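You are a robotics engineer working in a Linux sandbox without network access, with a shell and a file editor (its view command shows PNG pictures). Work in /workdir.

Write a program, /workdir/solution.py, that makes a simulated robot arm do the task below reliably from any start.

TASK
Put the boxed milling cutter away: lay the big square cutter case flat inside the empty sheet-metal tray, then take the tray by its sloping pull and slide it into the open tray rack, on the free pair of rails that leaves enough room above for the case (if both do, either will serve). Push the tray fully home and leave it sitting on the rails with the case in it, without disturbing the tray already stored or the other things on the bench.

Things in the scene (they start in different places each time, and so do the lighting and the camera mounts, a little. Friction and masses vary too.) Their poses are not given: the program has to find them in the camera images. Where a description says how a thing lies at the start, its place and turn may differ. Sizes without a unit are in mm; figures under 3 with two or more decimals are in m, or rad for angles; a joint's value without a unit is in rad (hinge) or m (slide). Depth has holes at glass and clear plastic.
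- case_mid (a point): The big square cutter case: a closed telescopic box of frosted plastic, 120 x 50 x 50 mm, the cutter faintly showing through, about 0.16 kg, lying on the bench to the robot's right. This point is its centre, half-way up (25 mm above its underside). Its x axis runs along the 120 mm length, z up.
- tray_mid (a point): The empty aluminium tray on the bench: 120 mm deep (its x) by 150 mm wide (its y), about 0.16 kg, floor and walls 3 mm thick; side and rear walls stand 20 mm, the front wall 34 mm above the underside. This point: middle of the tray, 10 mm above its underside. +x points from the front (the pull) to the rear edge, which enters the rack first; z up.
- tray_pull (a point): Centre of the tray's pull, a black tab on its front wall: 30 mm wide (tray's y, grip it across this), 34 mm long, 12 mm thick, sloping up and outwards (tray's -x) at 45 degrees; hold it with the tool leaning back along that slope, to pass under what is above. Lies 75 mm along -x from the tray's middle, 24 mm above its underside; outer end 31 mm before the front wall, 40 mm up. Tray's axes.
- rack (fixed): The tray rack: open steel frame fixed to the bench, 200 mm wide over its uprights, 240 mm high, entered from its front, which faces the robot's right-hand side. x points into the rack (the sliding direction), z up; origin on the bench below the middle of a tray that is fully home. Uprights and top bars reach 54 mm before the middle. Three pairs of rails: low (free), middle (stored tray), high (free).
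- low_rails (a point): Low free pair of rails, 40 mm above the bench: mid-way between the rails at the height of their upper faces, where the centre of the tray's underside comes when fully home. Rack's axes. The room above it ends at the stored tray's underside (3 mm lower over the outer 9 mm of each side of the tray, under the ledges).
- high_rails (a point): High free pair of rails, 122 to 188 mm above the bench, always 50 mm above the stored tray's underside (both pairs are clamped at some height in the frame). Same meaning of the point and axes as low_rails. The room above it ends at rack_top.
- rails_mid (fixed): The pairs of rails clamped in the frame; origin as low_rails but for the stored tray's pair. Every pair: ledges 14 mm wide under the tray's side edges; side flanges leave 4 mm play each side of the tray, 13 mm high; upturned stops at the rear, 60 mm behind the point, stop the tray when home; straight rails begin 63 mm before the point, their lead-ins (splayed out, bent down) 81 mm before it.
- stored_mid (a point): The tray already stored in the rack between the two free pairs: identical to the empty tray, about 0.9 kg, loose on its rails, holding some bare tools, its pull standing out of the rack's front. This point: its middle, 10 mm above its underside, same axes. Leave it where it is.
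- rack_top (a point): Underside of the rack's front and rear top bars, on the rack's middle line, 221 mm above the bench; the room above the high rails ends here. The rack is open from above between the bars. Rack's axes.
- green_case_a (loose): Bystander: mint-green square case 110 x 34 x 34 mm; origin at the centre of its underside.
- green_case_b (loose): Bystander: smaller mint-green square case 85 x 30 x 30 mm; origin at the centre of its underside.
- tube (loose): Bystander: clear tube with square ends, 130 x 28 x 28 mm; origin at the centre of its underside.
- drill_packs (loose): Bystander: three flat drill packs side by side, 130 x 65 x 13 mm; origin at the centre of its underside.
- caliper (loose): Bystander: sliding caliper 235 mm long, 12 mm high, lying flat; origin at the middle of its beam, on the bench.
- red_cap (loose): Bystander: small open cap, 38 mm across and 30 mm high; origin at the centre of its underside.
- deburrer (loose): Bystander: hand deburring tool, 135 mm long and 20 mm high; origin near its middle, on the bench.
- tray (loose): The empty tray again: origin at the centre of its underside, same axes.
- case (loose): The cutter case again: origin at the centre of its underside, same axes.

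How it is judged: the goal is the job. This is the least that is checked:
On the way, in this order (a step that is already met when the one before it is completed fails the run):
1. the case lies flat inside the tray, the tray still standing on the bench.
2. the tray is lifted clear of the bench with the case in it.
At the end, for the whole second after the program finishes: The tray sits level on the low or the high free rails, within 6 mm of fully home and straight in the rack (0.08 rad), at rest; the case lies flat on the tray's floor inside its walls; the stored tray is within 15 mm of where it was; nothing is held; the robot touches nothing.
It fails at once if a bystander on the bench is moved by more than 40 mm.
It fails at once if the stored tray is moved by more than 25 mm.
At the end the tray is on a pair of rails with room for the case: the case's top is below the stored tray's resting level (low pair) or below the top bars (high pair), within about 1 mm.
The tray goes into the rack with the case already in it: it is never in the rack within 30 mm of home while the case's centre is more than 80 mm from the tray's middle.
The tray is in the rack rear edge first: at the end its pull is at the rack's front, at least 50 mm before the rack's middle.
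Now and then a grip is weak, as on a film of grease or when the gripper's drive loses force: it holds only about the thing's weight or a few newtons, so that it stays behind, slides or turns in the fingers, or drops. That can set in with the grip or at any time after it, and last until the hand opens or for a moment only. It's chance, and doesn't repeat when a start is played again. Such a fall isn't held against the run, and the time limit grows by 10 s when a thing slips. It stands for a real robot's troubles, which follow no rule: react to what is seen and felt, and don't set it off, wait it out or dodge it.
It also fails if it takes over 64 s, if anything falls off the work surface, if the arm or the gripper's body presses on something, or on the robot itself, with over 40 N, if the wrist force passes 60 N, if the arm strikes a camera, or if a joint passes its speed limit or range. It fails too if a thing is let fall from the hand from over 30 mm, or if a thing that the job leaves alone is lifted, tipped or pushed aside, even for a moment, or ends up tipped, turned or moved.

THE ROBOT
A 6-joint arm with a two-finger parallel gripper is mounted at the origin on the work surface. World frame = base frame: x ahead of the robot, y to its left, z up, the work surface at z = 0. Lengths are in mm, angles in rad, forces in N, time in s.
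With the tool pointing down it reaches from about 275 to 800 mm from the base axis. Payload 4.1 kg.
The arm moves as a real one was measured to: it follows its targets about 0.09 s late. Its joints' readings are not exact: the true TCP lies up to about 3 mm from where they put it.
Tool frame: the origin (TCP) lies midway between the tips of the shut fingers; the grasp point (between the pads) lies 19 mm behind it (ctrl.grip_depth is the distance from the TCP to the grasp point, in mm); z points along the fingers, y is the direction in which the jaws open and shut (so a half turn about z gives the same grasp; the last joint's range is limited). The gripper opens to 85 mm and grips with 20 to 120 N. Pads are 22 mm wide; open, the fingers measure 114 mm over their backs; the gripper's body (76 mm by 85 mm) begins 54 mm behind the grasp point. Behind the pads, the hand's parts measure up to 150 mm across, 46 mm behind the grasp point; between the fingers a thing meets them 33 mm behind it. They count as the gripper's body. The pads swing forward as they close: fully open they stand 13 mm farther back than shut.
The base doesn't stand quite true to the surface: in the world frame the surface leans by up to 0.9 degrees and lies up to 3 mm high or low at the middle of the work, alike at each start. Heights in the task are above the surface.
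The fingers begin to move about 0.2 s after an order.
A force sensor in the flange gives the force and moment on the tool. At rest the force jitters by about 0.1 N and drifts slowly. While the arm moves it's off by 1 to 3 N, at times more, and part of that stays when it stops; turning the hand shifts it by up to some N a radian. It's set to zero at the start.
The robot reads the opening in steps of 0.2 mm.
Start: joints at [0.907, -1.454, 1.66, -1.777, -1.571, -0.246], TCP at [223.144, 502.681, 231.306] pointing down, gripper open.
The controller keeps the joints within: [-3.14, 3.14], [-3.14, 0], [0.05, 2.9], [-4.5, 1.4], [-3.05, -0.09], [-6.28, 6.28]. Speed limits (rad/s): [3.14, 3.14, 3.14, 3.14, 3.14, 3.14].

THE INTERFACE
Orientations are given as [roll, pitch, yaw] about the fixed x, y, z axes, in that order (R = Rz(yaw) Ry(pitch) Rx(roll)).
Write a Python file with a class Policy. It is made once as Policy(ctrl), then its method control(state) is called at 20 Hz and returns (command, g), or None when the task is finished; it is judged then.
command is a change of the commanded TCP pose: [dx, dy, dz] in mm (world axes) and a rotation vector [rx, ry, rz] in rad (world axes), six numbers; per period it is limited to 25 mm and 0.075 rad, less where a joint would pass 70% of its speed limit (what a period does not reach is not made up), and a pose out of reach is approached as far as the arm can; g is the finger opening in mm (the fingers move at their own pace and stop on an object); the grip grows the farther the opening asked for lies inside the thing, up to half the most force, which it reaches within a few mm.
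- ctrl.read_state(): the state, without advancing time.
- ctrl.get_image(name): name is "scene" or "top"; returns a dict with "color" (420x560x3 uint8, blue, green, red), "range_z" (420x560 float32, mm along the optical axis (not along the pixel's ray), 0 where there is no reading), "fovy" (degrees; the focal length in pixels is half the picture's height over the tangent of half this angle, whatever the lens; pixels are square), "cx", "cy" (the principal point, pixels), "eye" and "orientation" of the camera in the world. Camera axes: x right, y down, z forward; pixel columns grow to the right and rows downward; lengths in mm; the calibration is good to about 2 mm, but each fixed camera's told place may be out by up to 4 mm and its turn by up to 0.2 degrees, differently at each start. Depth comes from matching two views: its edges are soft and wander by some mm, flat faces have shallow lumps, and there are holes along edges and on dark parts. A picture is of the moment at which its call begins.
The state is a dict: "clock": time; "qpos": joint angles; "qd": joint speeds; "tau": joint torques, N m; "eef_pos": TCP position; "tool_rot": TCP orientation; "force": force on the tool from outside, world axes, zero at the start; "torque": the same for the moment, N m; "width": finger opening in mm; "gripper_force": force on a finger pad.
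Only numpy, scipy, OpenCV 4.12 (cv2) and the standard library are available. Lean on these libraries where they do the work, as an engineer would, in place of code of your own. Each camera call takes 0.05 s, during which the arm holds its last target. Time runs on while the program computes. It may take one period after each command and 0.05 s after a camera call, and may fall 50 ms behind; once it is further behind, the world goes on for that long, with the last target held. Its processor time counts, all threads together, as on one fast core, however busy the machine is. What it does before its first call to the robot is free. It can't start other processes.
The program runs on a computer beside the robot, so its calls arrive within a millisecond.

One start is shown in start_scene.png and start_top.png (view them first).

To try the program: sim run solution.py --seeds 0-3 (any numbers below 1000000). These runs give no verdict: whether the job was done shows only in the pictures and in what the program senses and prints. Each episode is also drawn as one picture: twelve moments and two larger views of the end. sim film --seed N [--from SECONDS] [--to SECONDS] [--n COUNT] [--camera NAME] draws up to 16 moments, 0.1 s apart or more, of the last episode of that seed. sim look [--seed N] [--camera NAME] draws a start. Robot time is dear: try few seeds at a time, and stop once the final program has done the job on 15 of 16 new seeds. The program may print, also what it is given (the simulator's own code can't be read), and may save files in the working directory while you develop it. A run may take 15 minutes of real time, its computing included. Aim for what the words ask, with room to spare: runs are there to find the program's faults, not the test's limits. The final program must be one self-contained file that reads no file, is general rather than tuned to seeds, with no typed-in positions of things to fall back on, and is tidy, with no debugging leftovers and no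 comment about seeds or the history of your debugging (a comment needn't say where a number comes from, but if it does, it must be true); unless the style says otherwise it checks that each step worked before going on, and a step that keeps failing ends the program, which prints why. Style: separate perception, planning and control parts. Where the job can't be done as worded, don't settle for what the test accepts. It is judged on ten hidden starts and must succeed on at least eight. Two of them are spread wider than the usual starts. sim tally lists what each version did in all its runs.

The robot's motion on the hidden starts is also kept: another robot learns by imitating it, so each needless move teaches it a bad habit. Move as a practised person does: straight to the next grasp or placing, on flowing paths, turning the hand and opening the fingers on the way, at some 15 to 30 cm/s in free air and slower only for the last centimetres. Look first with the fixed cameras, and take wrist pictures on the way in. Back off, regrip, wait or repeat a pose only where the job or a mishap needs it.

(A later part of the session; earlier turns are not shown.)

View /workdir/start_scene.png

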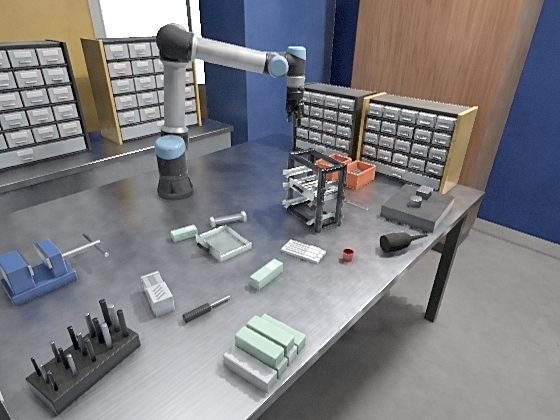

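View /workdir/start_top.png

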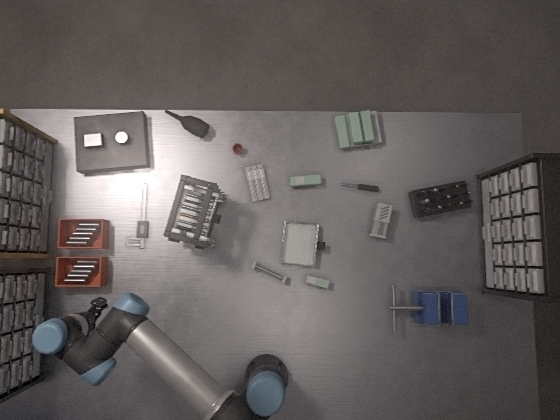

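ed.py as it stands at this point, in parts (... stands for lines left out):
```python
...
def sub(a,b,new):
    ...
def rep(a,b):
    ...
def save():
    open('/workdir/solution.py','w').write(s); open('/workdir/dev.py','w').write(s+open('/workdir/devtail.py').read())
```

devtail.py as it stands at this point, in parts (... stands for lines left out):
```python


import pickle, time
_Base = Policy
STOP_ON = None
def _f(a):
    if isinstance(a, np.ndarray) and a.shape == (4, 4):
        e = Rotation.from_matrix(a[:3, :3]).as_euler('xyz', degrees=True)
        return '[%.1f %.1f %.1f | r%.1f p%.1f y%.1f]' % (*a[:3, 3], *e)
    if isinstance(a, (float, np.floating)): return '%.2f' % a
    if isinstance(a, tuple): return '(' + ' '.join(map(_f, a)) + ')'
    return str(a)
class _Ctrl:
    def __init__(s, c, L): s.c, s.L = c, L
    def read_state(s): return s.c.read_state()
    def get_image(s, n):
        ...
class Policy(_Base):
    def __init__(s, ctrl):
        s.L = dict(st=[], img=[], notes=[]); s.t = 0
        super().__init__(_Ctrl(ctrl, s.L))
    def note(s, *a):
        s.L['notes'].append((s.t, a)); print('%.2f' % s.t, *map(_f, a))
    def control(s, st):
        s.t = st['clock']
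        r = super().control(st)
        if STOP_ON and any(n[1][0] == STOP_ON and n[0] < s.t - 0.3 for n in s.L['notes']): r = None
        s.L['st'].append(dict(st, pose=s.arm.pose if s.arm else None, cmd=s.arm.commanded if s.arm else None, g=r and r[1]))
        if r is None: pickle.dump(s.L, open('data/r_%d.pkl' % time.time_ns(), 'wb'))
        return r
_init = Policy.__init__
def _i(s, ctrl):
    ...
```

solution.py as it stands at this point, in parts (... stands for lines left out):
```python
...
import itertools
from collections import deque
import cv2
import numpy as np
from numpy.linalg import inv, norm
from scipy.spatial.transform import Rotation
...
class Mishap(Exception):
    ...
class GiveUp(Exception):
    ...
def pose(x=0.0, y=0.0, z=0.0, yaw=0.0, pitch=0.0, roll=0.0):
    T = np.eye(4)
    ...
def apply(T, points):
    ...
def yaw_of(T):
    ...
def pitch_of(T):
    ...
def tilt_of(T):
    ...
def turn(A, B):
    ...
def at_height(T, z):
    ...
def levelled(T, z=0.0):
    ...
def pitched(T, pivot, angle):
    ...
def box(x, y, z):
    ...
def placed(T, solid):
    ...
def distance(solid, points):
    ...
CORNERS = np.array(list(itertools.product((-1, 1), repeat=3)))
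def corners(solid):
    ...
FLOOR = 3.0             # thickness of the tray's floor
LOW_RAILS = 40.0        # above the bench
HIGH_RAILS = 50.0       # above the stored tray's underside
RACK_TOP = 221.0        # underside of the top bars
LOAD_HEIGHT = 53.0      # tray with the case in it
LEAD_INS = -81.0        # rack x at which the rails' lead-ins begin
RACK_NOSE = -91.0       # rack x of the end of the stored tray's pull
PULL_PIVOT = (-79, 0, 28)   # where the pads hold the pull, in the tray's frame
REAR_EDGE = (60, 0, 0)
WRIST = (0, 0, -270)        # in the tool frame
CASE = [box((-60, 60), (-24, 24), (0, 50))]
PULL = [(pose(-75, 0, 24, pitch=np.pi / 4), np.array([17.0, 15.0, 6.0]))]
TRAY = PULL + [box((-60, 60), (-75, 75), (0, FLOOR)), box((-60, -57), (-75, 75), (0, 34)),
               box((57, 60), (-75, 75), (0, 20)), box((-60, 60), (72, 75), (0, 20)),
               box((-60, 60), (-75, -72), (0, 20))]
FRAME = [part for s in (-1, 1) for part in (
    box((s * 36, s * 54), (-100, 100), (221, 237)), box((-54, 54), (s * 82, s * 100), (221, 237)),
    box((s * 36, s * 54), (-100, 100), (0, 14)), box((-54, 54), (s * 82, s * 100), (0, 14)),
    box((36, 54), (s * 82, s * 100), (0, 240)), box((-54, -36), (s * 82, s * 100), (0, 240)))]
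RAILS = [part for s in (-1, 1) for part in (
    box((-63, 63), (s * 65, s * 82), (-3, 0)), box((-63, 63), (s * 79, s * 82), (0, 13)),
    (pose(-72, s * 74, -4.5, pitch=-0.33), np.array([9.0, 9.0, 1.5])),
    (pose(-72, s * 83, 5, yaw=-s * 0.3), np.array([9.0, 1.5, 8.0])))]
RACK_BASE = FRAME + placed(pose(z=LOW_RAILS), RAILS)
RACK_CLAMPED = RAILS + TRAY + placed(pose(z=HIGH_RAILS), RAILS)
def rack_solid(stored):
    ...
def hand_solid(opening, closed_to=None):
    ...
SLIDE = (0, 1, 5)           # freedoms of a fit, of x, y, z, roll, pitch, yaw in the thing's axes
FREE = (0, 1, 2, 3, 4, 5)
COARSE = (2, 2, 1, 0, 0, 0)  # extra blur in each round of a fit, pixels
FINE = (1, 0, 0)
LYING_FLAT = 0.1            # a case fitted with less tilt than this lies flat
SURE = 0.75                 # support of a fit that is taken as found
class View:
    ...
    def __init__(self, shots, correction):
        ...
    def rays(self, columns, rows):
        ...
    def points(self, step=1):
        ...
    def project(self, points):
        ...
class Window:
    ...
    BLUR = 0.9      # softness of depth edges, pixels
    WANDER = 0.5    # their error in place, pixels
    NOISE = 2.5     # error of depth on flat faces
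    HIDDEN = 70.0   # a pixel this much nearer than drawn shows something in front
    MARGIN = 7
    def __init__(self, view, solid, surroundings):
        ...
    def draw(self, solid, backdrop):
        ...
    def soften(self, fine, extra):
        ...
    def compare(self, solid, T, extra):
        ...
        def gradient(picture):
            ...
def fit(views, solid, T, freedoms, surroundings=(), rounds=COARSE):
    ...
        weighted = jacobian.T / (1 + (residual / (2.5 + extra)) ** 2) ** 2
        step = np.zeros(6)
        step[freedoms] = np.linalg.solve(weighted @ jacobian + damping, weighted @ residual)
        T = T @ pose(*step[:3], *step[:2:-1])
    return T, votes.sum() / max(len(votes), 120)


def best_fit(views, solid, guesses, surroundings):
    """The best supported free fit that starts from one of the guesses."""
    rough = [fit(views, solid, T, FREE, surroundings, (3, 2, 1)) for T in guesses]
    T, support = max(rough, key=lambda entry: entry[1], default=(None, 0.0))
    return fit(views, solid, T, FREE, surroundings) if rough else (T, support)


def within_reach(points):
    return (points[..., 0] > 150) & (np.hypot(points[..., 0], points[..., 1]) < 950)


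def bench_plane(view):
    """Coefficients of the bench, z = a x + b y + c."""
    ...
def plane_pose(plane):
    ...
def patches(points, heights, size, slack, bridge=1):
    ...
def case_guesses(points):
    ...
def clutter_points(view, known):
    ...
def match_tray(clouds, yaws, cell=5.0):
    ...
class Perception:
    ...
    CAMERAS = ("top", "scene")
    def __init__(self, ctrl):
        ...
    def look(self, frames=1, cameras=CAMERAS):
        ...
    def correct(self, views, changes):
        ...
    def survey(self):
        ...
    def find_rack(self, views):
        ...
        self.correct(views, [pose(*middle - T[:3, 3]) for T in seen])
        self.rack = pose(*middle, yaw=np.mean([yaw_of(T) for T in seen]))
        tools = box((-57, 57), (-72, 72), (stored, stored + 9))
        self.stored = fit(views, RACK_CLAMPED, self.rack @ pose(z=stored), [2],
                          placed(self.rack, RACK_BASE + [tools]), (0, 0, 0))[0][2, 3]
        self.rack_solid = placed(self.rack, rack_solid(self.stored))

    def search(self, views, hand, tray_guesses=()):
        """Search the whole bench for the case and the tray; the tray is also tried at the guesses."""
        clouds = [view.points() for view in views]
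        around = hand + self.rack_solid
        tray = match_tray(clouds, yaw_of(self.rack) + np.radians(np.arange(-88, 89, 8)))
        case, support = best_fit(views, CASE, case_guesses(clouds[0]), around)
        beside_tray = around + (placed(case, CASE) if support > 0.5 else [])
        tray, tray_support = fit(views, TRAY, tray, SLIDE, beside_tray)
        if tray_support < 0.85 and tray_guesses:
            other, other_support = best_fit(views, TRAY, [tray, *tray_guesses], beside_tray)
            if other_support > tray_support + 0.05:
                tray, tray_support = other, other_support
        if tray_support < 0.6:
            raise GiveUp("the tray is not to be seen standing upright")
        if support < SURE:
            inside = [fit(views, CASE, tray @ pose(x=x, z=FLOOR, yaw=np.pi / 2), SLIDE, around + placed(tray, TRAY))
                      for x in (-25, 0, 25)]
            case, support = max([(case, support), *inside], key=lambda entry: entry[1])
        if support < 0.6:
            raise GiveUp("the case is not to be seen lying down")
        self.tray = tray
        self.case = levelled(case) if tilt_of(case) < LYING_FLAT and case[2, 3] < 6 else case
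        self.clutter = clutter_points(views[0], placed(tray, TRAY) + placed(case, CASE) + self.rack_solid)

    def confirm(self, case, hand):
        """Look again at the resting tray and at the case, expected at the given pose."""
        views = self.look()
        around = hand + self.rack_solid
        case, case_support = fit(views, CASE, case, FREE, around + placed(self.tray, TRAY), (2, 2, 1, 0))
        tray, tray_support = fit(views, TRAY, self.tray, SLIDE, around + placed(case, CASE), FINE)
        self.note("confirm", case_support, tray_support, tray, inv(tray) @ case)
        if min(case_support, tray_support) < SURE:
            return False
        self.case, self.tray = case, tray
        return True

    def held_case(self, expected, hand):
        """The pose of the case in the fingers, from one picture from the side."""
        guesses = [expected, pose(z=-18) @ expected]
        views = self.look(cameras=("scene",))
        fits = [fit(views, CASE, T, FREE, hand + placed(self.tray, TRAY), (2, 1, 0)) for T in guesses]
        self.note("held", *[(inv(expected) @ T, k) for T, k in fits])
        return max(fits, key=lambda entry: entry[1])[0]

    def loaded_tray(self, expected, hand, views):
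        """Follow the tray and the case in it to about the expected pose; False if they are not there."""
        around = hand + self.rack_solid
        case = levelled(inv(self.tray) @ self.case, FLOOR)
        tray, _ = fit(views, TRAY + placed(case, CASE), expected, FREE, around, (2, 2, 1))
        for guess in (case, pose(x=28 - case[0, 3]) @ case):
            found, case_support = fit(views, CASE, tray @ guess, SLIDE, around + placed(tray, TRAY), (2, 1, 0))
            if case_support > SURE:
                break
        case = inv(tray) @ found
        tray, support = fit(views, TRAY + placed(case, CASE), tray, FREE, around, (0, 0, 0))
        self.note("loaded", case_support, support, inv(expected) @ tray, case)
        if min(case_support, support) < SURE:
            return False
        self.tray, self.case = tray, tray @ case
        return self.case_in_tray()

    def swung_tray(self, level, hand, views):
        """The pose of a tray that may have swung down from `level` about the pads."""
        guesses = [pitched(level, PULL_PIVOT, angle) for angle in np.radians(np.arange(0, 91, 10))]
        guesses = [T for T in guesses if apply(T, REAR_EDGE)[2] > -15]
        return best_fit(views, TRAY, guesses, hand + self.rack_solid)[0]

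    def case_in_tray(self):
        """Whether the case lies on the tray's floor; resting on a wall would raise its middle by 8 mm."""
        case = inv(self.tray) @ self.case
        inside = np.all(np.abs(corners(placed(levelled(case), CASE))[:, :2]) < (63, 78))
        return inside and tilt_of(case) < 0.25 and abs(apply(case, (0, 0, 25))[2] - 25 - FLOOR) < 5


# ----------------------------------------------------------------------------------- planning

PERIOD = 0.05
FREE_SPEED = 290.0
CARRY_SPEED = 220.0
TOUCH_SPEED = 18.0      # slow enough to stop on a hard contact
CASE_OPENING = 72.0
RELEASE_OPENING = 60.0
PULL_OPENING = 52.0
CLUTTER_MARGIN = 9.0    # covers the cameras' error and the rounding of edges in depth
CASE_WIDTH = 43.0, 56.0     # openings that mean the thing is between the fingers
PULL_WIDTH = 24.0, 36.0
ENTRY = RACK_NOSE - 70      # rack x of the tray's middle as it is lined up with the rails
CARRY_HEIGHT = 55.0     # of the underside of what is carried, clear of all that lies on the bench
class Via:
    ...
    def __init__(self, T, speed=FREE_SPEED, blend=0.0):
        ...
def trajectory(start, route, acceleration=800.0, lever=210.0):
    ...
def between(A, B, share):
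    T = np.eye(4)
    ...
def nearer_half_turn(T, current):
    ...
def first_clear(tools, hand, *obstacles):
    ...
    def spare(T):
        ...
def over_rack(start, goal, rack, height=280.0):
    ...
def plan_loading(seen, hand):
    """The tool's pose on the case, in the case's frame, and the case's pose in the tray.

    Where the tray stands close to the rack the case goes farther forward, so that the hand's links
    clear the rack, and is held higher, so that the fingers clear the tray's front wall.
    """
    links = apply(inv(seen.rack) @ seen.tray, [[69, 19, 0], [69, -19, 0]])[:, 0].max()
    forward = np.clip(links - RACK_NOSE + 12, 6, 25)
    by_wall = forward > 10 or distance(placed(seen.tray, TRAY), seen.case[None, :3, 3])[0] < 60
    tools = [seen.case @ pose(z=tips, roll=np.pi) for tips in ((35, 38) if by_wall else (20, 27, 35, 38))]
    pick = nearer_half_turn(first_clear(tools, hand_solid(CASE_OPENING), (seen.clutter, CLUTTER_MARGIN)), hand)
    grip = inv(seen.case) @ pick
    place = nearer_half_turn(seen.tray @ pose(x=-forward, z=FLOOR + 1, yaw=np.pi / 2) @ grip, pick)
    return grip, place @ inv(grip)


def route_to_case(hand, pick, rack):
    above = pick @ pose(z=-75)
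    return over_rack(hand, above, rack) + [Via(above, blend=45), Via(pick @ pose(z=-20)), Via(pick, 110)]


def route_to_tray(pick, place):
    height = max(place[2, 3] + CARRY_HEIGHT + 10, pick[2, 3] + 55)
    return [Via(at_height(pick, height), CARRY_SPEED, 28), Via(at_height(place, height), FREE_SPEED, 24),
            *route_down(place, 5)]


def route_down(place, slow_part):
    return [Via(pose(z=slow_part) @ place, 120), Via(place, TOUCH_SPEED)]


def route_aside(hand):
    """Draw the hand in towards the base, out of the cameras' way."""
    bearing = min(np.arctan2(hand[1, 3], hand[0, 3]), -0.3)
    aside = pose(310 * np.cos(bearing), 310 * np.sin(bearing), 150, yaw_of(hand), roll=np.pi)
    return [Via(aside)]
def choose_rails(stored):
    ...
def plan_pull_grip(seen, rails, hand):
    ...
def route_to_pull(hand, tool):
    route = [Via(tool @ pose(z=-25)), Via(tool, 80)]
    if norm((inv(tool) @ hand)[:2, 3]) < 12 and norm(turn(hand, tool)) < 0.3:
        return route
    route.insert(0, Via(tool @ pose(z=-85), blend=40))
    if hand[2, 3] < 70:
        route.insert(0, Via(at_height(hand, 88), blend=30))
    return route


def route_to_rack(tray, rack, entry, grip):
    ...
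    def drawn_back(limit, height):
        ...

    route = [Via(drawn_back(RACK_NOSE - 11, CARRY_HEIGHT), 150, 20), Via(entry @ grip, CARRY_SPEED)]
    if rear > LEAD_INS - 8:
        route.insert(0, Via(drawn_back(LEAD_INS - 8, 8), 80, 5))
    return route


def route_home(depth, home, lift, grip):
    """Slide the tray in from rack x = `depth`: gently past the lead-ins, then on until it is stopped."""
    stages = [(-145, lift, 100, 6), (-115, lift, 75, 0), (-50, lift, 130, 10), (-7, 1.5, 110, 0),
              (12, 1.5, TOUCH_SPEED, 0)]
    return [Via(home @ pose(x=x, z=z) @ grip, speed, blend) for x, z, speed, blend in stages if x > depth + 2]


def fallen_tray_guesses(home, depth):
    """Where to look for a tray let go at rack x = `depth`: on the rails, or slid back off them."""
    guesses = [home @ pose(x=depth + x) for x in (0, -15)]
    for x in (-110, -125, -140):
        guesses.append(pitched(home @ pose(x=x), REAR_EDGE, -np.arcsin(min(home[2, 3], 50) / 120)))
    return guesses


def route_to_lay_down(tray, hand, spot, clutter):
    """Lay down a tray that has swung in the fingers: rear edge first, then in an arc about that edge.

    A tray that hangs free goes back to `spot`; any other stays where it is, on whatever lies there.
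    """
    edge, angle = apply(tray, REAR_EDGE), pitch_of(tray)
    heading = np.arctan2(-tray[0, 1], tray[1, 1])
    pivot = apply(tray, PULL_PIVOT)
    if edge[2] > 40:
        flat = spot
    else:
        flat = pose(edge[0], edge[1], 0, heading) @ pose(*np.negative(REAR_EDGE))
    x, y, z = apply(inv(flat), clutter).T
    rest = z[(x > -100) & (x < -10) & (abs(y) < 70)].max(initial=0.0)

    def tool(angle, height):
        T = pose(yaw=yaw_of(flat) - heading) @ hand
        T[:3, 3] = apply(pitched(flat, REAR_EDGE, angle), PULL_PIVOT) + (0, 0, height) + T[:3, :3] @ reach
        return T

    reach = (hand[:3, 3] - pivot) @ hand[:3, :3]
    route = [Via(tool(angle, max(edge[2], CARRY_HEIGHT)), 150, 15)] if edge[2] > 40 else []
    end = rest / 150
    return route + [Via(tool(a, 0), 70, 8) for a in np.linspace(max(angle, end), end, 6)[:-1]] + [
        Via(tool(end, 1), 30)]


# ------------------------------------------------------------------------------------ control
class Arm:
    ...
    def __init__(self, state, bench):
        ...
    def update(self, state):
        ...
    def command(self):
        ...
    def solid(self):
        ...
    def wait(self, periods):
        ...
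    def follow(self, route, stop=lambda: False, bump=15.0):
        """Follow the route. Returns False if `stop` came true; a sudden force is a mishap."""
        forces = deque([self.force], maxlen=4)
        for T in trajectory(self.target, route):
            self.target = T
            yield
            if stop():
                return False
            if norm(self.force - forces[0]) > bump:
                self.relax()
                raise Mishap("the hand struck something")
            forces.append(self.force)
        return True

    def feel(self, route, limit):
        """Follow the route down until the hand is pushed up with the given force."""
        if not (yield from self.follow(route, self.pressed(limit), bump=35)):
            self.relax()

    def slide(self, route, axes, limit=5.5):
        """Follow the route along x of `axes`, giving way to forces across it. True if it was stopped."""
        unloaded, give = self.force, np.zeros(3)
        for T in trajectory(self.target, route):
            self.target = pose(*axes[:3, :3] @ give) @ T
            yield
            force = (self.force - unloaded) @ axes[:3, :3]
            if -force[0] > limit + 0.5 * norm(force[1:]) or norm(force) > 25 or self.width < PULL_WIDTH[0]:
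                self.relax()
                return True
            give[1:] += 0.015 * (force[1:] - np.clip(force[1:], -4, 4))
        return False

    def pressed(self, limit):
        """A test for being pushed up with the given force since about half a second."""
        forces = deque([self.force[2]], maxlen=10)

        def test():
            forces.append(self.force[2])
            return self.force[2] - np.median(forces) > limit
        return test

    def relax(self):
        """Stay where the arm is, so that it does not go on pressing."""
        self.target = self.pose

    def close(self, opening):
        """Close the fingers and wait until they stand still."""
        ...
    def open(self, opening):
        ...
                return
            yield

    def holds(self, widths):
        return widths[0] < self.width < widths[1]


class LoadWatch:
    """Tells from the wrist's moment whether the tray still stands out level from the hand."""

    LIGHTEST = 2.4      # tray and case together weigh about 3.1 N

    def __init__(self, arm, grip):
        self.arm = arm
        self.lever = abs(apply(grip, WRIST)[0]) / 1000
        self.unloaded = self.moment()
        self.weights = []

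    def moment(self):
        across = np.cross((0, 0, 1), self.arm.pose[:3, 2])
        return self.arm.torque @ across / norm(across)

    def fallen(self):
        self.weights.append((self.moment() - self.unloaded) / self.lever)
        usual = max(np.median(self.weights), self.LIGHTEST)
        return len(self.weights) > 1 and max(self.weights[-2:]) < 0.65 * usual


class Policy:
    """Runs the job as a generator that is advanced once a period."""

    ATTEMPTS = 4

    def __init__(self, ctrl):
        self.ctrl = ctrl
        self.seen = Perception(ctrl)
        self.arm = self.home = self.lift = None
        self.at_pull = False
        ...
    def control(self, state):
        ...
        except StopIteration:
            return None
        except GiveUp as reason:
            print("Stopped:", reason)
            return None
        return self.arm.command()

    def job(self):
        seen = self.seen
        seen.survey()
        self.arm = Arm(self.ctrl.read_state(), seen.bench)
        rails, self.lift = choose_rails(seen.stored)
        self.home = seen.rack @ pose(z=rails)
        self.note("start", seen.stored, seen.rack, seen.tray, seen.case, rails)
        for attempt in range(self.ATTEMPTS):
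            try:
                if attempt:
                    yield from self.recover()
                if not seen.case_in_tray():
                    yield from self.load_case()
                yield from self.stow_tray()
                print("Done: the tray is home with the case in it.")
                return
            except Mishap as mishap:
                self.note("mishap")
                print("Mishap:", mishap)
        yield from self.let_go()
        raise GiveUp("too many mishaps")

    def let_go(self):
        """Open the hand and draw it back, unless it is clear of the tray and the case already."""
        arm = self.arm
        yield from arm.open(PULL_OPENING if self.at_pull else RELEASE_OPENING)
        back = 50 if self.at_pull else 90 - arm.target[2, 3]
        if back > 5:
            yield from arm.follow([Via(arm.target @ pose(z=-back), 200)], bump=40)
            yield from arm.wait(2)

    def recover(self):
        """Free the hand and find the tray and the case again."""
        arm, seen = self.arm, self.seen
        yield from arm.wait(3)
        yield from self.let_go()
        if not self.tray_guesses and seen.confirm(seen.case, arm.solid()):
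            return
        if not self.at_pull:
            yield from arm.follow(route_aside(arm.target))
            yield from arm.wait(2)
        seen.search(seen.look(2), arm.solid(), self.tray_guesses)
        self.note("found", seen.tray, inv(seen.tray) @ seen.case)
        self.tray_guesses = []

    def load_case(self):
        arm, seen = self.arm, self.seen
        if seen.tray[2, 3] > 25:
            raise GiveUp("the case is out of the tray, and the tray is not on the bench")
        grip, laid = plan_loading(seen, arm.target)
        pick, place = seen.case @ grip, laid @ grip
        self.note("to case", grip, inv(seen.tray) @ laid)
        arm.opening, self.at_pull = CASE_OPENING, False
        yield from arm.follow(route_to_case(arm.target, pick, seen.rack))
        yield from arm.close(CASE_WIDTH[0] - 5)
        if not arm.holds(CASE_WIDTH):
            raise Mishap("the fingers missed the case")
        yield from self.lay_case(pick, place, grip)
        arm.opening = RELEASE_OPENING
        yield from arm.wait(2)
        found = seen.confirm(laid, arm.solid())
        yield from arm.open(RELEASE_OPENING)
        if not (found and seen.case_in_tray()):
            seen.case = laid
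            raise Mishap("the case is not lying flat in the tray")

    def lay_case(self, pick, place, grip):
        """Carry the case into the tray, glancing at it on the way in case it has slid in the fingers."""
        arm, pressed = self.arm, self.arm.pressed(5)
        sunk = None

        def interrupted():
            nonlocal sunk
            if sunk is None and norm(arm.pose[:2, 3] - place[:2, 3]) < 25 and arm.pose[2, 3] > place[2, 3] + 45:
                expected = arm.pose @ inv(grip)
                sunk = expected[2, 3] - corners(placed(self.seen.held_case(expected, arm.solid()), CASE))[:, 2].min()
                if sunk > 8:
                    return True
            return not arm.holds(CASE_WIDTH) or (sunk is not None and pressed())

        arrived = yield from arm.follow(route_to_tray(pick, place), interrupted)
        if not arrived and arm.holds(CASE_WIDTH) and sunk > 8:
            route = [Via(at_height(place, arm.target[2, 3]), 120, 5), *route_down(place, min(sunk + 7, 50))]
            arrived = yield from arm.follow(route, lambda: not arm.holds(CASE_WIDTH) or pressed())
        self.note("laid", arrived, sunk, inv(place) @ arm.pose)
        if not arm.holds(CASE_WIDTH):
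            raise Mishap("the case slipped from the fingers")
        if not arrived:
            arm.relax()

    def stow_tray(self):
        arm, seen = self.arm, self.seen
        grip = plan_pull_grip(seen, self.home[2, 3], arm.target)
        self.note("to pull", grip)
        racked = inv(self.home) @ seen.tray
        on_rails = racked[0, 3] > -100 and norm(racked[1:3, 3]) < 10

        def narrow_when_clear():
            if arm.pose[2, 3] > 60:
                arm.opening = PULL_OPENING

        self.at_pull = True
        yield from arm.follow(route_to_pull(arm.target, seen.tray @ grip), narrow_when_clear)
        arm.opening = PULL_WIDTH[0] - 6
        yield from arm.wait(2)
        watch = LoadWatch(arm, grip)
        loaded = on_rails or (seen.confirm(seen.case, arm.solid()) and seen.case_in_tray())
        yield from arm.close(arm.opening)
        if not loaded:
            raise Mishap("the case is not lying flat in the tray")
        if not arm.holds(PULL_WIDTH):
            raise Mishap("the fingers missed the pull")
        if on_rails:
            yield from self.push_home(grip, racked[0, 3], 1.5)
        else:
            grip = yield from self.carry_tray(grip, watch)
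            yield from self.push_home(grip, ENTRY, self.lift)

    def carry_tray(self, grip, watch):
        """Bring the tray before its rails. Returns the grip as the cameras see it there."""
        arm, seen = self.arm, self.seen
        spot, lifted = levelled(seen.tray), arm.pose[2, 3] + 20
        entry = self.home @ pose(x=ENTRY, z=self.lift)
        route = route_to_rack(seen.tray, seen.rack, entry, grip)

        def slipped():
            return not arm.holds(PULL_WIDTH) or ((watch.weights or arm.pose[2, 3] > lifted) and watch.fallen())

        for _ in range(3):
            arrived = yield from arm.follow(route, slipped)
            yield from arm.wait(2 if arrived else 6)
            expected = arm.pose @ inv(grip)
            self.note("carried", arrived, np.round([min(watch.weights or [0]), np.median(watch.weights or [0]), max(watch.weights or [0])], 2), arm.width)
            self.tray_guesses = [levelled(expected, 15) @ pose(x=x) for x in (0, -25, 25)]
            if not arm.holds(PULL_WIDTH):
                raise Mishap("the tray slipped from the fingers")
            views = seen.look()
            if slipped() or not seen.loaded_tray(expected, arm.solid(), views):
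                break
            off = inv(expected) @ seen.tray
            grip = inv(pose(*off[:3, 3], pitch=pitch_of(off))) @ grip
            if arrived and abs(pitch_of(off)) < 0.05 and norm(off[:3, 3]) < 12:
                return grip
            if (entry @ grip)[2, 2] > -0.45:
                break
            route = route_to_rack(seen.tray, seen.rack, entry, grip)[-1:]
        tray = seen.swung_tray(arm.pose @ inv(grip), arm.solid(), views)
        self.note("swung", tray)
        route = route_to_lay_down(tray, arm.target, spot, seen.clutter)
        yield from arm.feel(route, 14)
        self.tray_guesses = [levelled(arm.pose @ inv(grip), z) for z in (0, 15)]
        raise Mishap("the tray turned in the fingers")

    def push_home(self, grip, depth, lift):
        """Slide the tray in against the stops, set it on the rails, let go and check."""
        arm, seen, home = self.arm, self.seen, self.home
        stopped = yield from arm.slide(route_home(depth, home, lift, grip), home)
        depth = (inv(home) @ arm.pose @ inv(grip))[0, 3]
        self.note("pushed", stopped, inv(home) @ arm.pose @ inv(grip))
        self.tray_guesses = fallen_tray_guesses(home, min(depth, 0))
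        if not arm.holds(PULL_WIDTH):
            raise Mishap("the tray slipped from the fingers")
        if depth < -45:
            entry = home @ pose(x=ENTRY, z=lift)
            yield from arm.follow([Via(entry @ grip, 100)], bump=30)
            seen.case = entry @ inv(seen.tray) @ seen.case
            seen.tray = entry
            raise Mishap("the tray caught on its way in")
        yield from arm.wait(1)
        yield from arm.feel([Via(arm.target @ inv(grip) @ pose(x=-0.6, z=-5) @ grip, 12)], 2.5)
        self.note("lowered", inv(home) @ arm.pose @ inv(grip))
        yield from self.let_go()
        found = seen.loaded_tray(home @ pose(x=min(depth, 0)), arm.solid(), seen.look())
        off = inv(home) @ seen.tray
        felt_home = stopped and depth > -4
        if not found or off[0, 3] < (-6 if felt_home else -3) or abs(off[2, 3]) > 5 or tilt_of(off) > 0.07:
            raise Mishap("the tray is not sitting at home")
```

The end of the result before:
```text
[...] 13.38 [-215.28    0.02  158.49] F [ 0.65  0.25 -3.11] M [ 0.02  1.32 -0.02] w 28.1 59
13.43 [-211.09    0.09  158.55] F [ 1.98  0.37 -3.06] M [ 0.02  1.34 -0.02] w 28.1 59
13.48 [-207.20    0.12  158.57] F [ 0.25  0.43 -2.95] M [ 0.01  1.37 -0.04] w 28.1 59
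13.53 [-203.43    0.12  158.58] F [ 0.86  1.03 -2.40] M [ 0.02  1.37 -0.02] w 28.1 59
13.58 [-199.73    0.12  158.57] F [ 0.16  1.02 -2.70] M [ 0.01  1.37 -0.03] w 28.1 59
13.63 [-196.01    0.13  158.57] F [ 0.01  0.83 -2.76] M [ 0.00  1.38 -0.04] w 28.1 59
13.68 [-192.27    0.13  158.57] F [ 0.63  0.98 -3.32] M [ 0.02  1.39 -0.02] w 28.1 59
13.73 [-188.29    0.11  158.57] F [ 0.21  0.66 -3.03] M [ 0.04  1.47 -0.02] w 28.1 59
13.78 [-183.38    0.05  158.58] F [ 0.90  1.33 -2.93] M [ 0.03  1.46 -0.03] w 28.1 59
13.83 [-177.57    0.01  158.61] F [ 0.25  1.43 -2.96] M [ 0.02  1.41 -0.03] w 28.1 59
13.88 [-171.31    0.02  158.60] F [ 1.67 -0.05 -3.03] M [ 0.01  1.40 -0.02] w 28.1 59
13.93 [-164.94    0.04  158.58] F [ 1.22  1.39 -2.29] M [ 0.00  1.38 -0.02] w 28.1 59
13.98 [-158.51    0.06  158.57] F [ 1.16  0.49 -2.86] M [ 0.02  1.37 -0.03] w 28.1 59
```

```bash
cd /workdir; python3 - <<'E'
from ed import *
import ed
sub('    def search(self','    def confirm','''    def search(self, views, hand, near=None, tray_guesses=()):
        """Search the bench for the tray and the case, after a mishap only `near` where it happened."""
        clouds = [view.points() for view in views]
        if near is not None:
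            clouds = [np.where(norm(cloud[..., :2] - near[:2], axis=2)[..., None] < 380, cloud, np.nan)
                      for cloud in clouds]
        around = hand + self.rack_solid
        case, support = best_fit(views, CASE, case_guesses(clouds[0]), around)
        beside_tray = around + (placed(case, CASE) if support > SURE else [])
        guesses = [match_tray(clouds, yaw_of(self.rack) + np.radians(np.arange(-88, 89, 8)))]
        guesses += [] if self.tray is None else [levelled(self.tray)]
        tray, tray_support = best_of(fit(views, TRAY, T, SLIDE, beside_tray) for T in guesses)
        if tray_support < 0.88 and near is not None:
            other, other_support = best_fit(views, TRAY, [tray, *tray_guesses], beside_tray)
            if other_support > tray_support + 0.05:
                tray, tray_support = other, other_support
        if support < 0.88:
            inside = [fit(views, CASE, tray @ pose(x=x, z=FLOOR, yaw=np.pi / 2), SLIDE, around + placed(tray, TRAY))
                      for x in (-25, 0, 25)]
            case, support = best_of([(case, support), *inside])
        self.note("search", tray_support, support, tray, case)
        if support < SURE:
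            raise GiveUp("the case is not to be seen lying down")
        if fit(views, TRAY, tray, SLIDE, around + placed(case, CASE), (0,))[1] < 0.65:
            raise GiveUp("the tray is not to be seen the right way up")
        self.tray = tray
        self.case = levelled(case) if tilt_of(case) < LYING_FLAT and case[2, 3] < 6 else case
        self.clutter = clutter_points(views[0], placed(tray, TRAY) + placed(case, CASE) + self.rack_solid)

''')
sub('def best_fit','def within_reach','''def best_of(fits):
    return max(fits, key=lambda entry: entry[1])


def best_fit(views, solid, guesses, surroundings):
    """The best supported free fit that starts from one of the guesses."""
    if not guesses:
        return None, 0.0
    T, _ = best_of(fit(views, solid, guess, FREE, surroundings, (3, 2, 1)) for guess in guesses)
    return fit(views, solid, T, FREE, surroundings)


''')
sub('    def held_case','    def loaded_tray','''    def held_case(self, expected, hand):
        """The pose of the case in the fingers, from one picture from the side."""
        views = self.look(cameras=("scene",))
        around = hand + placed(self.tray, TRAY)
        case, support = fit(views, CASE, expected, FREE, around, (2, 1, 0))
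        self.note("held", inv(expected) @ case, support)
        if support < 0.85:
            case, _ = best_fit(views, CASE, [case, pose(z=-18) @ expected], around)
        return case

''')
rep('''def route_down(place, slow_part):
    return [Via(pose(z=slow_part) @ place, 120), Via(place, TOUCH_SPEED)]
''','''def route_down(place, slow_part):
    return [Via(pose(z=max(slow_part + 5, 28)) @ place, 150), Via(pose(z=slow_part) @ place, WARY_SPEED),
            Via(place, TOUCH_SPEED)]
''')
rep("*route_down(place, 5)]","*route_down(place, 3)]")
rep("TOUCH_SPEED = 18.0      # slow enough to stop on a hard contact\n","WARY_SPEED = 60.0       # where a thing that has slipped in the fingers could strike something\nTOUCH_SPEED = 18.0      # where a contact is expected\n")
rep("Via(pick, 110)","Via(pick, 100)")
rep("Via(tool, 80)","Via(tool, 70)")
sub('    stages = [','    return [Via(home','''    stages = [(-145, lift, 100, 6), (-125, lift, WARY_SPEED, 0), (-50, lift, 140, 10), (-6, 1.5, 120, 0),
              (12, 1.5, TOUCH_SPEED, 0)]
''')
sub("    tools = [seen.case @ pose(z=tips","    grip = inv(seen.case) @ pick",'''    tools = [seen.case @ pose(x=along, z=tips, roll=np.pi)
             for along in (0, -25, 25) for tips in ((35, 38) if by_wall else (20, 27, 35, 38))]
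    nose = apply(seen.rack, np.mgrid[RACK_NOSE:-50:20, -100:101:20, 30:241:20].reshape(3, -1).T)
    pick = first_clear(tools, hand_solid(CASE_OPENING), (seen.clutter, CLUTTER_MARGIN), (nose, 5.0))
    if distance(placed(pick, hand_solid(CASE_OPENING)), nose).min() < -8:
        raise GiveUp("the case lies too close to the rack to be picked")
    pick = nearer_half_turn(pick, hand)
''')
rep('''def route_home''','''def route_to_level(tray, entry, grip):
    """Bring a tray that has turned a little in the fingers level again, and on to `entry`."""
    level = pitched(tray, PULL_PIVOT, -pitch_of(tray))
    route = [Via(entry @ grip, CARRY_SPEED)]
    if norm(level[:3, 3] - entry[:3, 3]) > 30:
        route.insert(0, Via(at_height(level, max(level[2, 3], CARRY_HEIGHT)) @ grip, 150, 10))
    return route


def route_home''')
sub('    def slide(self','    def pressed','''    def slide(self, route, axes, stop):
        """Follow the route along x of `axes`, giving way to forces across it. True if it was blocked."""
        unloaded, give = self.force, np.zeros(3)
        for T in trajectory(self.target, route):
            self.target = pose(*axes[:3, :3] @ give) @ T
            yield
            force = (self.force - unloaded) @ axes[:3, :3]
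            if -force[0] > 5.5 + 0.5 * norm(force[1:]) or norm(force) > 20:
                self.relax(force @ axes[:3, :3].T)
                return True
            if stop():
                break
            give[1:] += 0.015 * (force[1:] - np.clip(force[1:], -4, 4))
        return False

''')
sub('    def relax(self','    def close','''    def relax(self, force=(0.0, 0.0, 0.0)):
        """Stop pressing: stay where the arm is, or give way a little to a large force."""
        size = max(norm(force), 1e-6)
        self.target = pose(*np.multiply(force, np.clip((size - 12) / 8, 0, 2) / size)) @ self.pose

''')
rep('''                self.relax()
                raise Mishap("the hand struck''','''                self.relax(self.force - forces[0])
                raise Mishap("the hand struck''')
sub('class LoadWatch','class Policy','''class LoadWatch:
    """Tells from the wrist's moment about the jaws whether the tray still stands out from the hand."""

    LIGHTEST = 2.4      # tray and case together weigh about 3.2 N
    JOLT = 0.33         # N m

    def __init__(self, arm, grip):
        self.arm = arm
        self.least = self.LIGHTEST * abs(apply(grip, WRIST)[0]) / 1000
        self.unloaded = self.moment()
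        self.loads = []

    def moment(self):
        across = np.cross((0, 0, 1), self.arm.pose[:3, 2])
        return self.arm.torque @ across / norm(across)

    def jolted(self):
        self.loads.append(self.moment() - self.unloaded)
        return abs(self.loads[-1] - max(np.median(self.loads[-12:]), self.least)) > self.JOLT or self.fallen()

    def fallen(self):
        return self.moment() - self.unloaded < 0.7 * self.least


''')
sub('    def job(self','    def load_case','''    def job(self):
        seen = self.seen
        seen.survey()
        self.arm = Arm(self.ctrl.read_state(), seen.bench)
        rails, self.lift = choose_rails(seen.stored)
        self.home = seen.rack @ pose(z=rails)
        self.note("start", seen.stored, seen.rack, seen.tray, seen.case, rails)
        for attempt in range(self.ATTEMPTS):
            try:
                if attempt:
                    yield from self.recover()
                if not seen.case_in_tray():
                    yield from self.load_case()
                yield from self.stow_tray()
                print("Done: the tray is home with the case in it.")
                return
            except Mishap as mishap:
                self.note("mishap")
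                print("Mishap:", mishap)
        raise GiveUp("too many mishaps")

    def let_go(self):
        """Open the hand and draw it clear."""
        arm = self.arm
        yield from arm.open(PULL_OPENING if self.at_pull else max(arm.opening, RELEASE_OPENING))
        back = 50 if self.at_pull else 90 - arm.target[2, 3]
        if back > 5:
            yield from arm.follow([Via(arm.target @ pose(z=-back), 200)], bump=np.inf)
            yield from arm.wait(2)

    def recover(self):
        """Free the hand and find the tray and the case again."""
        arm, seen = self.arm, self.seen
        scene_of_mishap = arm.pose[:3, 3]
        yield from arm.wait(2)
        yield from self.let_go()
        if not self.tray_guesses and seen.confirm(seen.case, arm.solid()):
            return
        if not self.at_pull:
            yield from arm.follow(route_aside(arm.target))
            yield from arm.wait(2)
        seen.search(seen.look(2), arm.solid(), scene_of_mishap, self.tray_guesses)
        self.tray_guesses = []

''')
sub('    def lay_case','    def stow_tray','''    def lay_case(self, pick, place, grip):
        """Carry the case into the tray, glancing at it on the way in case it has sunk in the fingers."""
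        arm, pressed = self.arm, self.arm.pressed(5)
        sunk = None

        def lost_or_landed():
            return not arm.holds(CASE_WIDTH) or (sunk is not None and pressed())

        def interrupted():
            nonlocal sunk
            offset = arm.pose[:3, 3] - place[:3, 3]
            if sunk is None and norm(offset[:2]) < 25 and offset[2] > 45 and arm.holds(CASE_WIDTH):
                expected = arm.pose @ inv(grip)
                held = self.seen.held_case(expected, arm.solid())
                sunk = expected[2, 3] - corners(placed(held, CASE))[:, 2].min()
                return sunk > 8
            return lost_or_landed()

        arrived = yield from arm.follow(route_to_tray(pick, place), interrupted, bump=25)
        if not arrived and arm.holds(CASE_WIDTH) and sunk > 8:
            route = [Via(at_height(place, arm.target[2, 3]), 120, 5), *route_down(place, min(sunk + 7, 50))]
            arrived = yield from arm.follow(route, lost_or_landed)
        self.note("laid", arrived, sunk, inv(place) @ arm.pose)
        if not arm.holds(CASE_WIDTH):
            raise Mishap("the case slipped from the fingers")
        if not arrived:
            arm.relax((0, 0, 16))

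''')
sub('''        if on_rails:
            yield from self.push_home''',None,'''        if on_rails:
            blocked, depth = yield from self.slide_in(grip, racked[0, 3], watch)
        else:
            grip, blocked, depth = yield from self.carry_in(grip, watch)
        yield from self.leave_tray(grip, blocked, depth)

    def carry_in(self, grip, watch):
        """Lift the tray, line it up with its rails and slide it in; if that fails, lay it down again."""
        arm, seen = self.arm, self.seen
        spot, entry = levelled(seen.tray), self.home @ pose(x=ENTRY, z=self.lift)
        route = route_to_rack(seen.tray, seen.rack, entry, grip)
        lifted = arm.pose[2, 3] + 22

        def slipped():
            return not arm.holds(PULL_WIDTH) or ((watch.loads or arm.pose[2, 3] > lifted) and watch.jolted())

        for _ in range(6):
            try:
                arrived = yield from arm.follow(route, slipped, bump=20)
            except Mishap:
                break
            yield from arm.wait(2 if arrived else 6)
            self.note("carried", arrived, np.round([min(watch.loads or [0]), np.median(watch.loads or [0]), max(watch.loads or [0]), watch.least], 2), arm.width)
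            expected = arm.pose @ inv(grip)
            if not arm.holds(PULL_WIDTH):
                self.tray_guesses = [levelled(expected, 15) @ pose(x=x) for x in (0, -25, 25)]
                raise Mishap("the tray slipped from the fingers")
            if watch.fallen() or not seen.carried_tray(expected, arm.solid()):
                break
            off, grip = inv(expected) @ seen.tray, inv(seen.tray) @ arm.pose
            if abs(pitch_of(off)) > 0.35 or (entry @ grip)[2, 2] > -0.45:
                grip = off @ grip
                break
            if not arrived or tilt_of(off) > 0.06 or norm(off[:3, 3]) > 13:
                route = route_to_level(seen.tray, entry, grip)
                continue
            blocked, depth = yield from self.slide_in(grip, ENTRY, watch)
            if depth > -45:
                return grip, blocked, depth
            route = [Via(entry @ grip, 100)]
            yield from arm.follow(route, bump=np.inf)
        yield from self.lay_down(grip, spot)
        raise Mishap("the tray did not stay level in the fingers with the case in it")

    def lay_down(self, grip, spot):
        arm, seen = self.arm, self.seen
        yield from arm.wait(4)
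        tray = seen.swung_tray(arm.pose @ inv(grip), arm.solid(), seen.look())
        self.note("swung", tray)
        route, flat = route_to_lay_down(tray, arm.target, spot, seen.clutter)
        self.tray_guesses = [flat, pose(z=15) @ flat]
        yield from arm.feel(route, 25)

    def slide_in(self, grip, depth, watch):
        """Slide the tray in from rack x = `depth`. Returns whether it was blocked, and how far it came."""
        arm, home = self.arm, self.home

        def reached():
            return (inv(home) @ arm.pose @ inv(grip))[0, 3]

        def slipped():
            return not arm.holds(PULL_WIDTH) or (reached() + REAR_EDGE[0] < LEAD_INS and watch.jolted())

        blocked = yield from arm.slide(route_home(depth, home, self.lift, grip), home, slipped)
        self.note("pushed", blocked, inv(home) @ arm.pose @ inv(grip))
        self.tray_guesses = fallen_tray_guesses(home, min(reached(), 0))
        if not arm.holds(PULL_WIDTH):
            raise Mishap("the tray slipped from the fingers")
        return blocked, reached()

    def leave_tray(self, grip, blocked, depth):
        """Set the tray on the rails, let go, and check that it sits at home."""
        arm, seen, home = self.arm, self.seen, self.home
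        yield from arm.wait(1)
        yield from arm.feel([Via(arm.target @ inv(grip) @ pose(x=-0.6, z=-5) @ grip, 12)], 2.5)
        self.note("lowered", inv(home) @ arm.pose @ inv(grip))
        yield from self.let_go()
        found = seen.loaded_tray(home @ pose(x=min(depth, 0)), arm.solid(), seen.look())
        off = inv(home) @ seen.tray
        felt_home = blocked and depth > -4
        if not found or off[0, 3] < (-6 if felt_home else -3) or abs(off[2, 3]) > 6 or tilt_of(off) > 0.085:
            raise Mishap("the tray is not sitting at home")
''')
rep('''    def case_in_tray''','''    def carried_tray(self, expected, hand):
        """Look at the loaded tray in the hand, which may have swung; False if it is not found."""
        views = self.look()
        return (self.loaded_tray(expected, hand, views)
                or self.loaded_tray(self.swung_tray(expected, hand, views), hand, views))

    def case_in_tray''')
sub('def route_to_lay_down','# -------','''def route_to_lay_down(tray, hand, spot, clutter):
    """Lay down a tray that has swung in the fingers: rear edge first, then in an arc about that edge.

    A tray that hangs free goes back to `spot`; any other stays where it is, on whatever lies there.
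    Returns the route and the tray's place on the bench.
    """
    edge, heading = apply(tray, REAR_EDGE), np.arctan2(-tray[0, 1], tray[1, 1])
    swing = np.arctan2(-tray[2, 0], tray[2, 2])
    hangs = edge[2] > 40
    flat = spot if hangs else pose(edge[0], edge[1], 0, heading) @ pose(x=-REAR_EDGE[0])
    x, y, z = apply(inv(flat), clutter).T
    rest = z[(x > -95) & (x < -10) & (abs(y) < 70)].max(initial=0.0) / 140
    turned = pose(yaw=yaw_of(flat) - heading) @ pose(*-apply(tray, PULL_PIVOT)) @ hand

    def tool(angle, height=0.0):
        return pose(*apply(pitched(flat, REAR_EDGE, angle), PULL_PIVOT) + (0, 0, height)) @ turned

    route = [Via(tool(swing, max(edge[2], CARRY_HEIGHT)), 150, 15)] if hangs else []
    route += [Via(tool(angle), WARY_SPEED, 5) for angle in np.linspace(max(swing, rest), rest, 6)[:-1]]
    return route + [Via(tool(rest, 1.5), 30)], flat


''')
rep("self.pressed(limit), bump=35","self.pressed(limit), bump=35")
save()
t=open('devtail.py').read()
t=t.replace("        s.L['st'].append(","        if r is not None and FAULTS: r = (r[0], s.fault(st, r[1]))\n        s.L['st'].append(")
t=t.replace("STOP_ON = None","STOP_ON = None\nFAULTS = {}")
t=t.replace("    def control(s, st):","""    def fault(s, st, g):
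        f = next((v for k, v in FAULTS.items() if abs(k - s.seen.stored) < 0.3), None)
        if not f or getattr(s, 'fdone', 0): return g
        what, cond, dur, extra = f
        if not hasattr(s, 'f0'):
            p = apply(inv(s.home), s.arm.pose[:3, 3]); x, y, z = p; H = s.arm.pose[2, 3]
            if st['gripper_force'] > 30 and s.at_pull == (what == 'tray') and eval(cond):
                s.f0 = s.t; s.fw = st['width']; s.fz = 0; print('%.2f FAULT' % s.t, f)
            else: return g
        s.fz = s.fz + 1 if st['gripper_force'] < 0.05 else 0
        if s.t - s.f0 > dur or g > s.fw + 3 or s.fz > 3: s.fdone = 1; print('%.2f fault over' % s.t); return g
        return s.fw + extra
    def control(s, st):""")
t=t.replace("    def note(s, *a):\n","    def note(s, *a):\n        if a[0] == 'mishap': pickle.dump(s.L, open('data/r_%d.pkl' % time.time_ns(), 'wb'))\n")
open('devtail.py','w').write(t)
E
cat > mk.py <<'E'
import sys
open('dev.py','w').write(open('solution.py').read()+open('devtail.py').read().replace("FAULTS = {}","FAULTS = "+(sys.argv[1] if len(sys.argv)>1 else '{}')))
E
python3 mk.py "{122.97:('tray','x>-400',99,1.1), 119.2:('case','H>80 and x>-400',0.3,6), 115.94:('tray','x>-330',0.3,6), 99.88:('tray','H>165',0.02,3)}"; sim run dev.py --seeds 14-17
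```

```text
seed 14: ran (22.16 s, 0.66 s of it while the program computed)
  peaks (forces smoothed over 0.04 s; joint_speed as a share of its limit): {'wrist_N': 12.36, 'joint_speed': 0.34}
  printed:
    0.00 search 0.99 0.98 [643.9 -152.8 0.0 | r0.0 p0.0 y76.7] [397.2 -210.7 -1.0 | r-0.1 p2.6 y174.2]
    0.00 start 122.97 [559.2 239.7 0.0 | r0.0 p0.0 y82.1] [643.9 -152.8 0.0 | r0.0 p0.0 y76.7] [397.2 -210.7 0.0 | r0.0 p0.0 y174.2] 40.00
    0.00 to case [0.0 -0.0 20.0 | r-180.0 p0.0 y-180.0] [-6.0 0.0 4.0 | r0.0 p0.0 y90.0]
    5.98 held [1.7 -1.9 0.7 | r-1.2 p-2.5 y0.8] 0.93
    6.88 laid True 2.41 [-0.2 -0.0 -0.7 | r0.0 p-0.0 y-0.0]
    6.98 confirm 0.97 0.91 [644.2 -152.7 0.0 | r0.0 p0.0 y76.1] [-6.1 1.9 3.7 | r6.6 p-0.1 y88.0]
    7.13 to pull [-71.3 0.0 20.5 | r-180.0 p45.0 y-180.0]
    9.78 confirm 0.97 0.93 [643.7 -153.4 0.0 | r0.0 p0.0 y77.4] [-4.7 1.1 2.2 | r2.5 p0.5 y88.3]
    10.93 FAULT ('tray', 'x>-400', 99, 1.1)
    11.48 carried False [0.41 0.97 1.05 0.63] 29.92
    11.68 swung [582.7 -39.5 30.0 | r0.6 p12.9 y80.1]
    12.68 mishap
    Mishap: the tray did not stay level in the fingers with the case in it
    12.78 fault over
    13.78 search 0.97 0.98 [583.9 -38.3 8.4 | r-6.8 p-0.8 y78.2] [578.3 -8.2 9.9 | r2.6 p7.7 y168.7]
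    13.78 to pull [-73.5 -0.0 26.5 | r-180.0 p25.0 y-180.0]
    15.71 confirm 0.95 0.93 [583.6 -37.2 8.4 | r-6.8 p-0.8 y78.1] [27.7 11.8 2.4 | r3.8 p0.8 y91.4]
    17.36 carried True [0.53 0.73 0.84 0.45] 28.22
    17.36 loaded 0.96 0.97 [1.9 2.7 -4.4 | r0.9 p2.3 y-1.7] [28.7 12.1 3.0 | r0.0 p0.0 y90.0]
    19.51 pushed True [2.1 0.1 1.0 | r0.0 p0.1 y0.0]
    19.81 lowered [1.7 0.1 -0.6 | r0.0 p0.1 y0.0]
    20.76 loaded 0.89 0.94 [-0.1 1.6 -1.3 | r-0.6 p1.5 y-0.6] [30.1 11.8 3.0 | r0.0 p0.0 y87.7]
    Done: the tray is home with the case in it.
seed 15: ran (21.57 s, 0.67 s of it while the program computed)
  peaks (forces smoothed over 0.04 s; joint_speed as a share of its limit): {'wrist_N': 15.19, 'joint_speed': 0.36}
  printed:
    0.00 search 0.96 0.99 [443.3 -6.0 0.0 | r0.0 p0.0 y70.9] [562.6 -224.4 -0.9 | r-1.4 p-2.8 y32.2]
    0.00 start 119.20 [490.1 205.9 0.0 | r0.0 p0.0 y61.1] [443.3 -6.0 0.0 | r0.0 p0.0 y70.9] [562.6 -224.4 0.0 | r0.0 p0.0 y32.2] 40.00
    0.00 to case [0.0 0.0 20.0 | r180.0 p0.0 y0.0] [-6.0 0.0 4.0 | r0.0 p0.0 y-90.0]
    5.38 FAULT ('case', 'H>80 and x>-400', 0.3, 6)
    5.72 fault over
    6.03 laid False None [74.0 64.7 -65.1 | r-0.0 p-0.0 y-20.6]
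    6.03 mishap
    Mishap: the case slipped from the fingers
    6.47 confirm 0.04 0.86 [443.8 -6.4 0.0 | r0.0 p0.0 y71.4] [-157.5 -162.8 -29.3 | r35.3 p-15.8 y-37.4]
    7.72 search 0.96 0.97 [443.3 -6.3 0.0 | r0.0 p0.0 y71.3] [516.7 -159.9 -0.8 | r0.3 p-1.4 y16.6]
    7.72 to case [0.0 0.0 20.0 | r180.0 p0.0 y0.0] [-6.0 0.0 4.0 | r0.0 p0.0 y-90.0]
    11.52 held [-0.8 2.1 0.2 | r2.2 p1.7 y2.1] 0.97
    12.47 laid True 2.59 [-0.1 -0.0 -0.8 | r0.0 p-0.0 y0.0]
    12.57 confirm 0.94 0.90 [441.3 -5.4 0.0 | r0.0 p0.0 y71.9] [-6.2 -2.0 3.4 | r-5.5 p-1.8 y-90.4]
    12.72 to pull [-71.3 0.0 20.5 | r-180.0 p45.0 y-180.0]
    15.37 confirm 0.95 0.89 [442.4 -6.1 0.0 | r0.0 p0.0 y70.9] [-6.4 0.2 1.9 | r-4.8 p-0.2 y-90.7]
    16.87 carried True [0.83 0.88 0.97 0.63] 28.73
    16.87 loaded 0.95 0.96 [0.9 1.2 -2.5 | r0.2 p1.6 y-0.7] [-5.9 0.6 3.0 | r0.0 p0.0 y-90.6]
    18.92 pushed True [0.5 -0.0 0.9 | r0.0 p0.1 y-0.0]
    19.22 lowered [-0.0 -0.1 -0.7 | r-0.0 p0.1 y-0.0]
    20.17 loaded 0.98 0.97 [-0.8 0.2 0.6 | r0.6 p-0.9 y0.3] [-3.6 -0.4 3.0 | r0.0 p0.0 y-94.0]
    Done: the tray is home with the case in it.
seed 16: ran (20.52 s, 0.57 s of it while the program computed)
  peaks (forces smoothed over 0.04 s; joint_speed as a share of its limit): {'wrist_N': 15.46, 'joint_speed': 0.34}
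  printed:
    0.00 search 0.98 0.99 [534.7 -21.1 0.0 | r0.0 p0.0 y63.7] [406.6 -285.1 -0.3 | r0.1 p-0.9 y4.7]
    0.00 start 115.94 [669.1 214.3 0.0 | r0.0 p0.0 y77.2] [534.7 -21.1 0.0 | r0.0 p0.0 y63.7] [406.6 -285.1 0.0 | r0.0 p0.0 y4.7] 40.00
    0.00 to case [-0.0 -0.0 20.0 | r180.0 p0.0 y0.0] [-6.0 -0.0 4.0 | r0.0 p0.0 y-90.0]
    6.32 held [-0.5 0.5 -0.7 | r0.8 p2.4 y0.7] 0.92
    7.27 laid True 3.57 [-0.2 0.0 -0.8 | r-0.0 p-0.0 y0.0]
    7.37 confirm 0.96 0.90 [534.7 -21.6 0.0 | r0.0 p0.0 y64.0] [-7.8 0.0 3.5 | r-4.8 p-0.5 y-92.9]
    7.52 to pull [-71.3 -0.0 20.5 | r-180.0 p45.0 y-180.0]
    10.17 confirm 0.97 0.95 [535.0 -20.5 0.0 | r0.0 p0.0 y63.7] [-8.7 -1.0 2.5 | r-2.1 p-1.8 y-91.4]
    10.47 FAULT ('tray', 'x>-330', 0.3, 6)
    10.77 fault over
    11.17 carried False [-0.01 -0.01 -0.01  0.63] 18.02
    11.17 mishap
    Mishap: the tray slipped from the fingers
    12.37 search 0.97 0.97 [532.8 -20.7 0.0 | r0.0 p0.0 y63.4] [530.8 -28.5 2.7 | r2.6 p1.7 y152.4]
    12.37 to pull [-71.3 0.0 20.5 | r-180.0 p45.0 y-180.0]
    13.93 confirm 0.97 0.90 [533.4 -20.5 0.0 | r0.0 p0.0 y63.6] [-9.0 -1.0 2.0 | r3.1 p0.4 y88.8]
    15.68 carried True [0.78 0.86 0.96 0.63] 28.56
    15.68 loaded 0.97 0.97 [0.4 0.2 -2.5 | r0.4 p0.7 y-0.5] [-8.2 -1.0 3.0 | r0.0 p0.0 y88.9]
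    17.77 pushed True [1.2 0.0 0.8 | r0.0 p0.1 y-0.0]
    18.12 lowered [0.4 0.1 -1.1 | r0.0 p0.1 y-0.0]
    19.12 loaded 0.93 0.96 [-0.3 -0.6 -3.2 | r-3.1 p1.0 y0.0] [-7.6 0.2 3.0 | r0.0 p0.0 y88.6]
    Done: the tray is home with the case in it.
seed 17: ran (18.98 s, 0.48 s of it while the program computed)
  peaks (forces smoothed over 0.04 s; joint_speed as a share of its limit): {'wrist_N': 14.74, 'joint_speed': 0.26}
  printed:
    0.00 search 0.96 0.99 [456.3 -78.2 0.0 | r0.0 p0.0 y53.2] [508.9 -435.4 -0.5 | r1.5 p1.2 y152.2]
    0.00 start 99.88 [470.3 137.4 0.0 | r0.0 p0.0 y69.6] [456.3 -78.2 0.0 | r0.0 p0.0 y53.2] [508.9 -435.4 0.0 | r0.0 p0.0 y152.2] 149.88
    0.00 to case [0.0 0.0 20.0 | r-180.0 p0.0 y-180.0] [-6.0 0.0 4.0 | r0.0 p0.0 y90.0]
    7.34 held [0.0 0.2 1.2 | r0.6 p-1.0 y-0.2] 0.92
    8.29 laid True 0.21 [-0.2 0.0 -0.9 | r-0.0 p-0.0 y-0.0]
    8.39 confirm 0.96 0.91 [455.1 -77.8 0.0 | r0.0 p0.0 y53.0] [-4.2 -2.4 4.4 | r-1.2 p2.0 y89.0]
    8.54 to pull [-72.5 -0.0 20.5 | r-180.0 p35.0 y-180.0]
    11.14 confirm 0.96 0.92 [457.1 -78.1 0.0 | r0.0 p0.0 y52.9] [-4.8 0.1 2.2 | r-3.8 p1.2 y90.4]
    12.64 FAULT ('tray', 'H>165', 0.02, 3)
    12.69 fault over
    12.79 carried True [0.54 0.74 0.87 0.55] 28.73
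    12.79 loaded 0.96 0.98 [1.8 0.1 -2.0 | r0.3 p0.4 y-0.7] [-5.6 -0.1 3.0 | r0.0 p0.0 y89.1]
    12.94 pushed False [-159.2 0.2 1.9 | r0.3 p0.4 y-0.7]
    13.24 carried True [0.54 0.74 1.85 0.55] 28.05
    13.24 loaded 0.21 0.55 [-5.2 1.6 -21.0 | r-0.0 p7.2 y0.5] [22.7 1.7 3.0 | r0.0 p0.0 y87.5]
    13.24 loaded 0.90 0.95 [3.0 0.2 -1.8 | r-0.2 p0.8 y-0.3] [6.4 -1.0 3.0 | r0.0 p0.0 y88.3]
    14.03 carried True [0.54 0.75 1.85 0.55] 28.05
    14.03 loaded 0.98 0.91 [1.4 0.8 -0.5 | r-0.2 p2.0 y-0.1] [10.3 -0.7 3.0 | r0.0 p0.0 y87.9]
    16.33 pushed True [5.6 -0.4 1.4 | r-0.1 p0.1 y0.0]
    16.58 lowered [5.0 -0.7 1.0 | r-0.1 p0.1 y0.0]
    17.58 loaded 0.97 0.96 [0.4 0.5 -0.8 | r-0.2 p0.3 y0.4] [12.1 -0.5 3.0 | r0.0 p0.0 y88.6]
    Done: the tray is home with the case in it.
seed 14 drawn, picture: /workdir/pics/film_40_14.png
seed 15 drawn, picture: /workdir/pics/film_40_15.png
seed 16 drawn, picture: /workdir/pics/film_40_16.png
seed 17 drawn, picture: /workdir/pics/film_40_17.png
4 run
```

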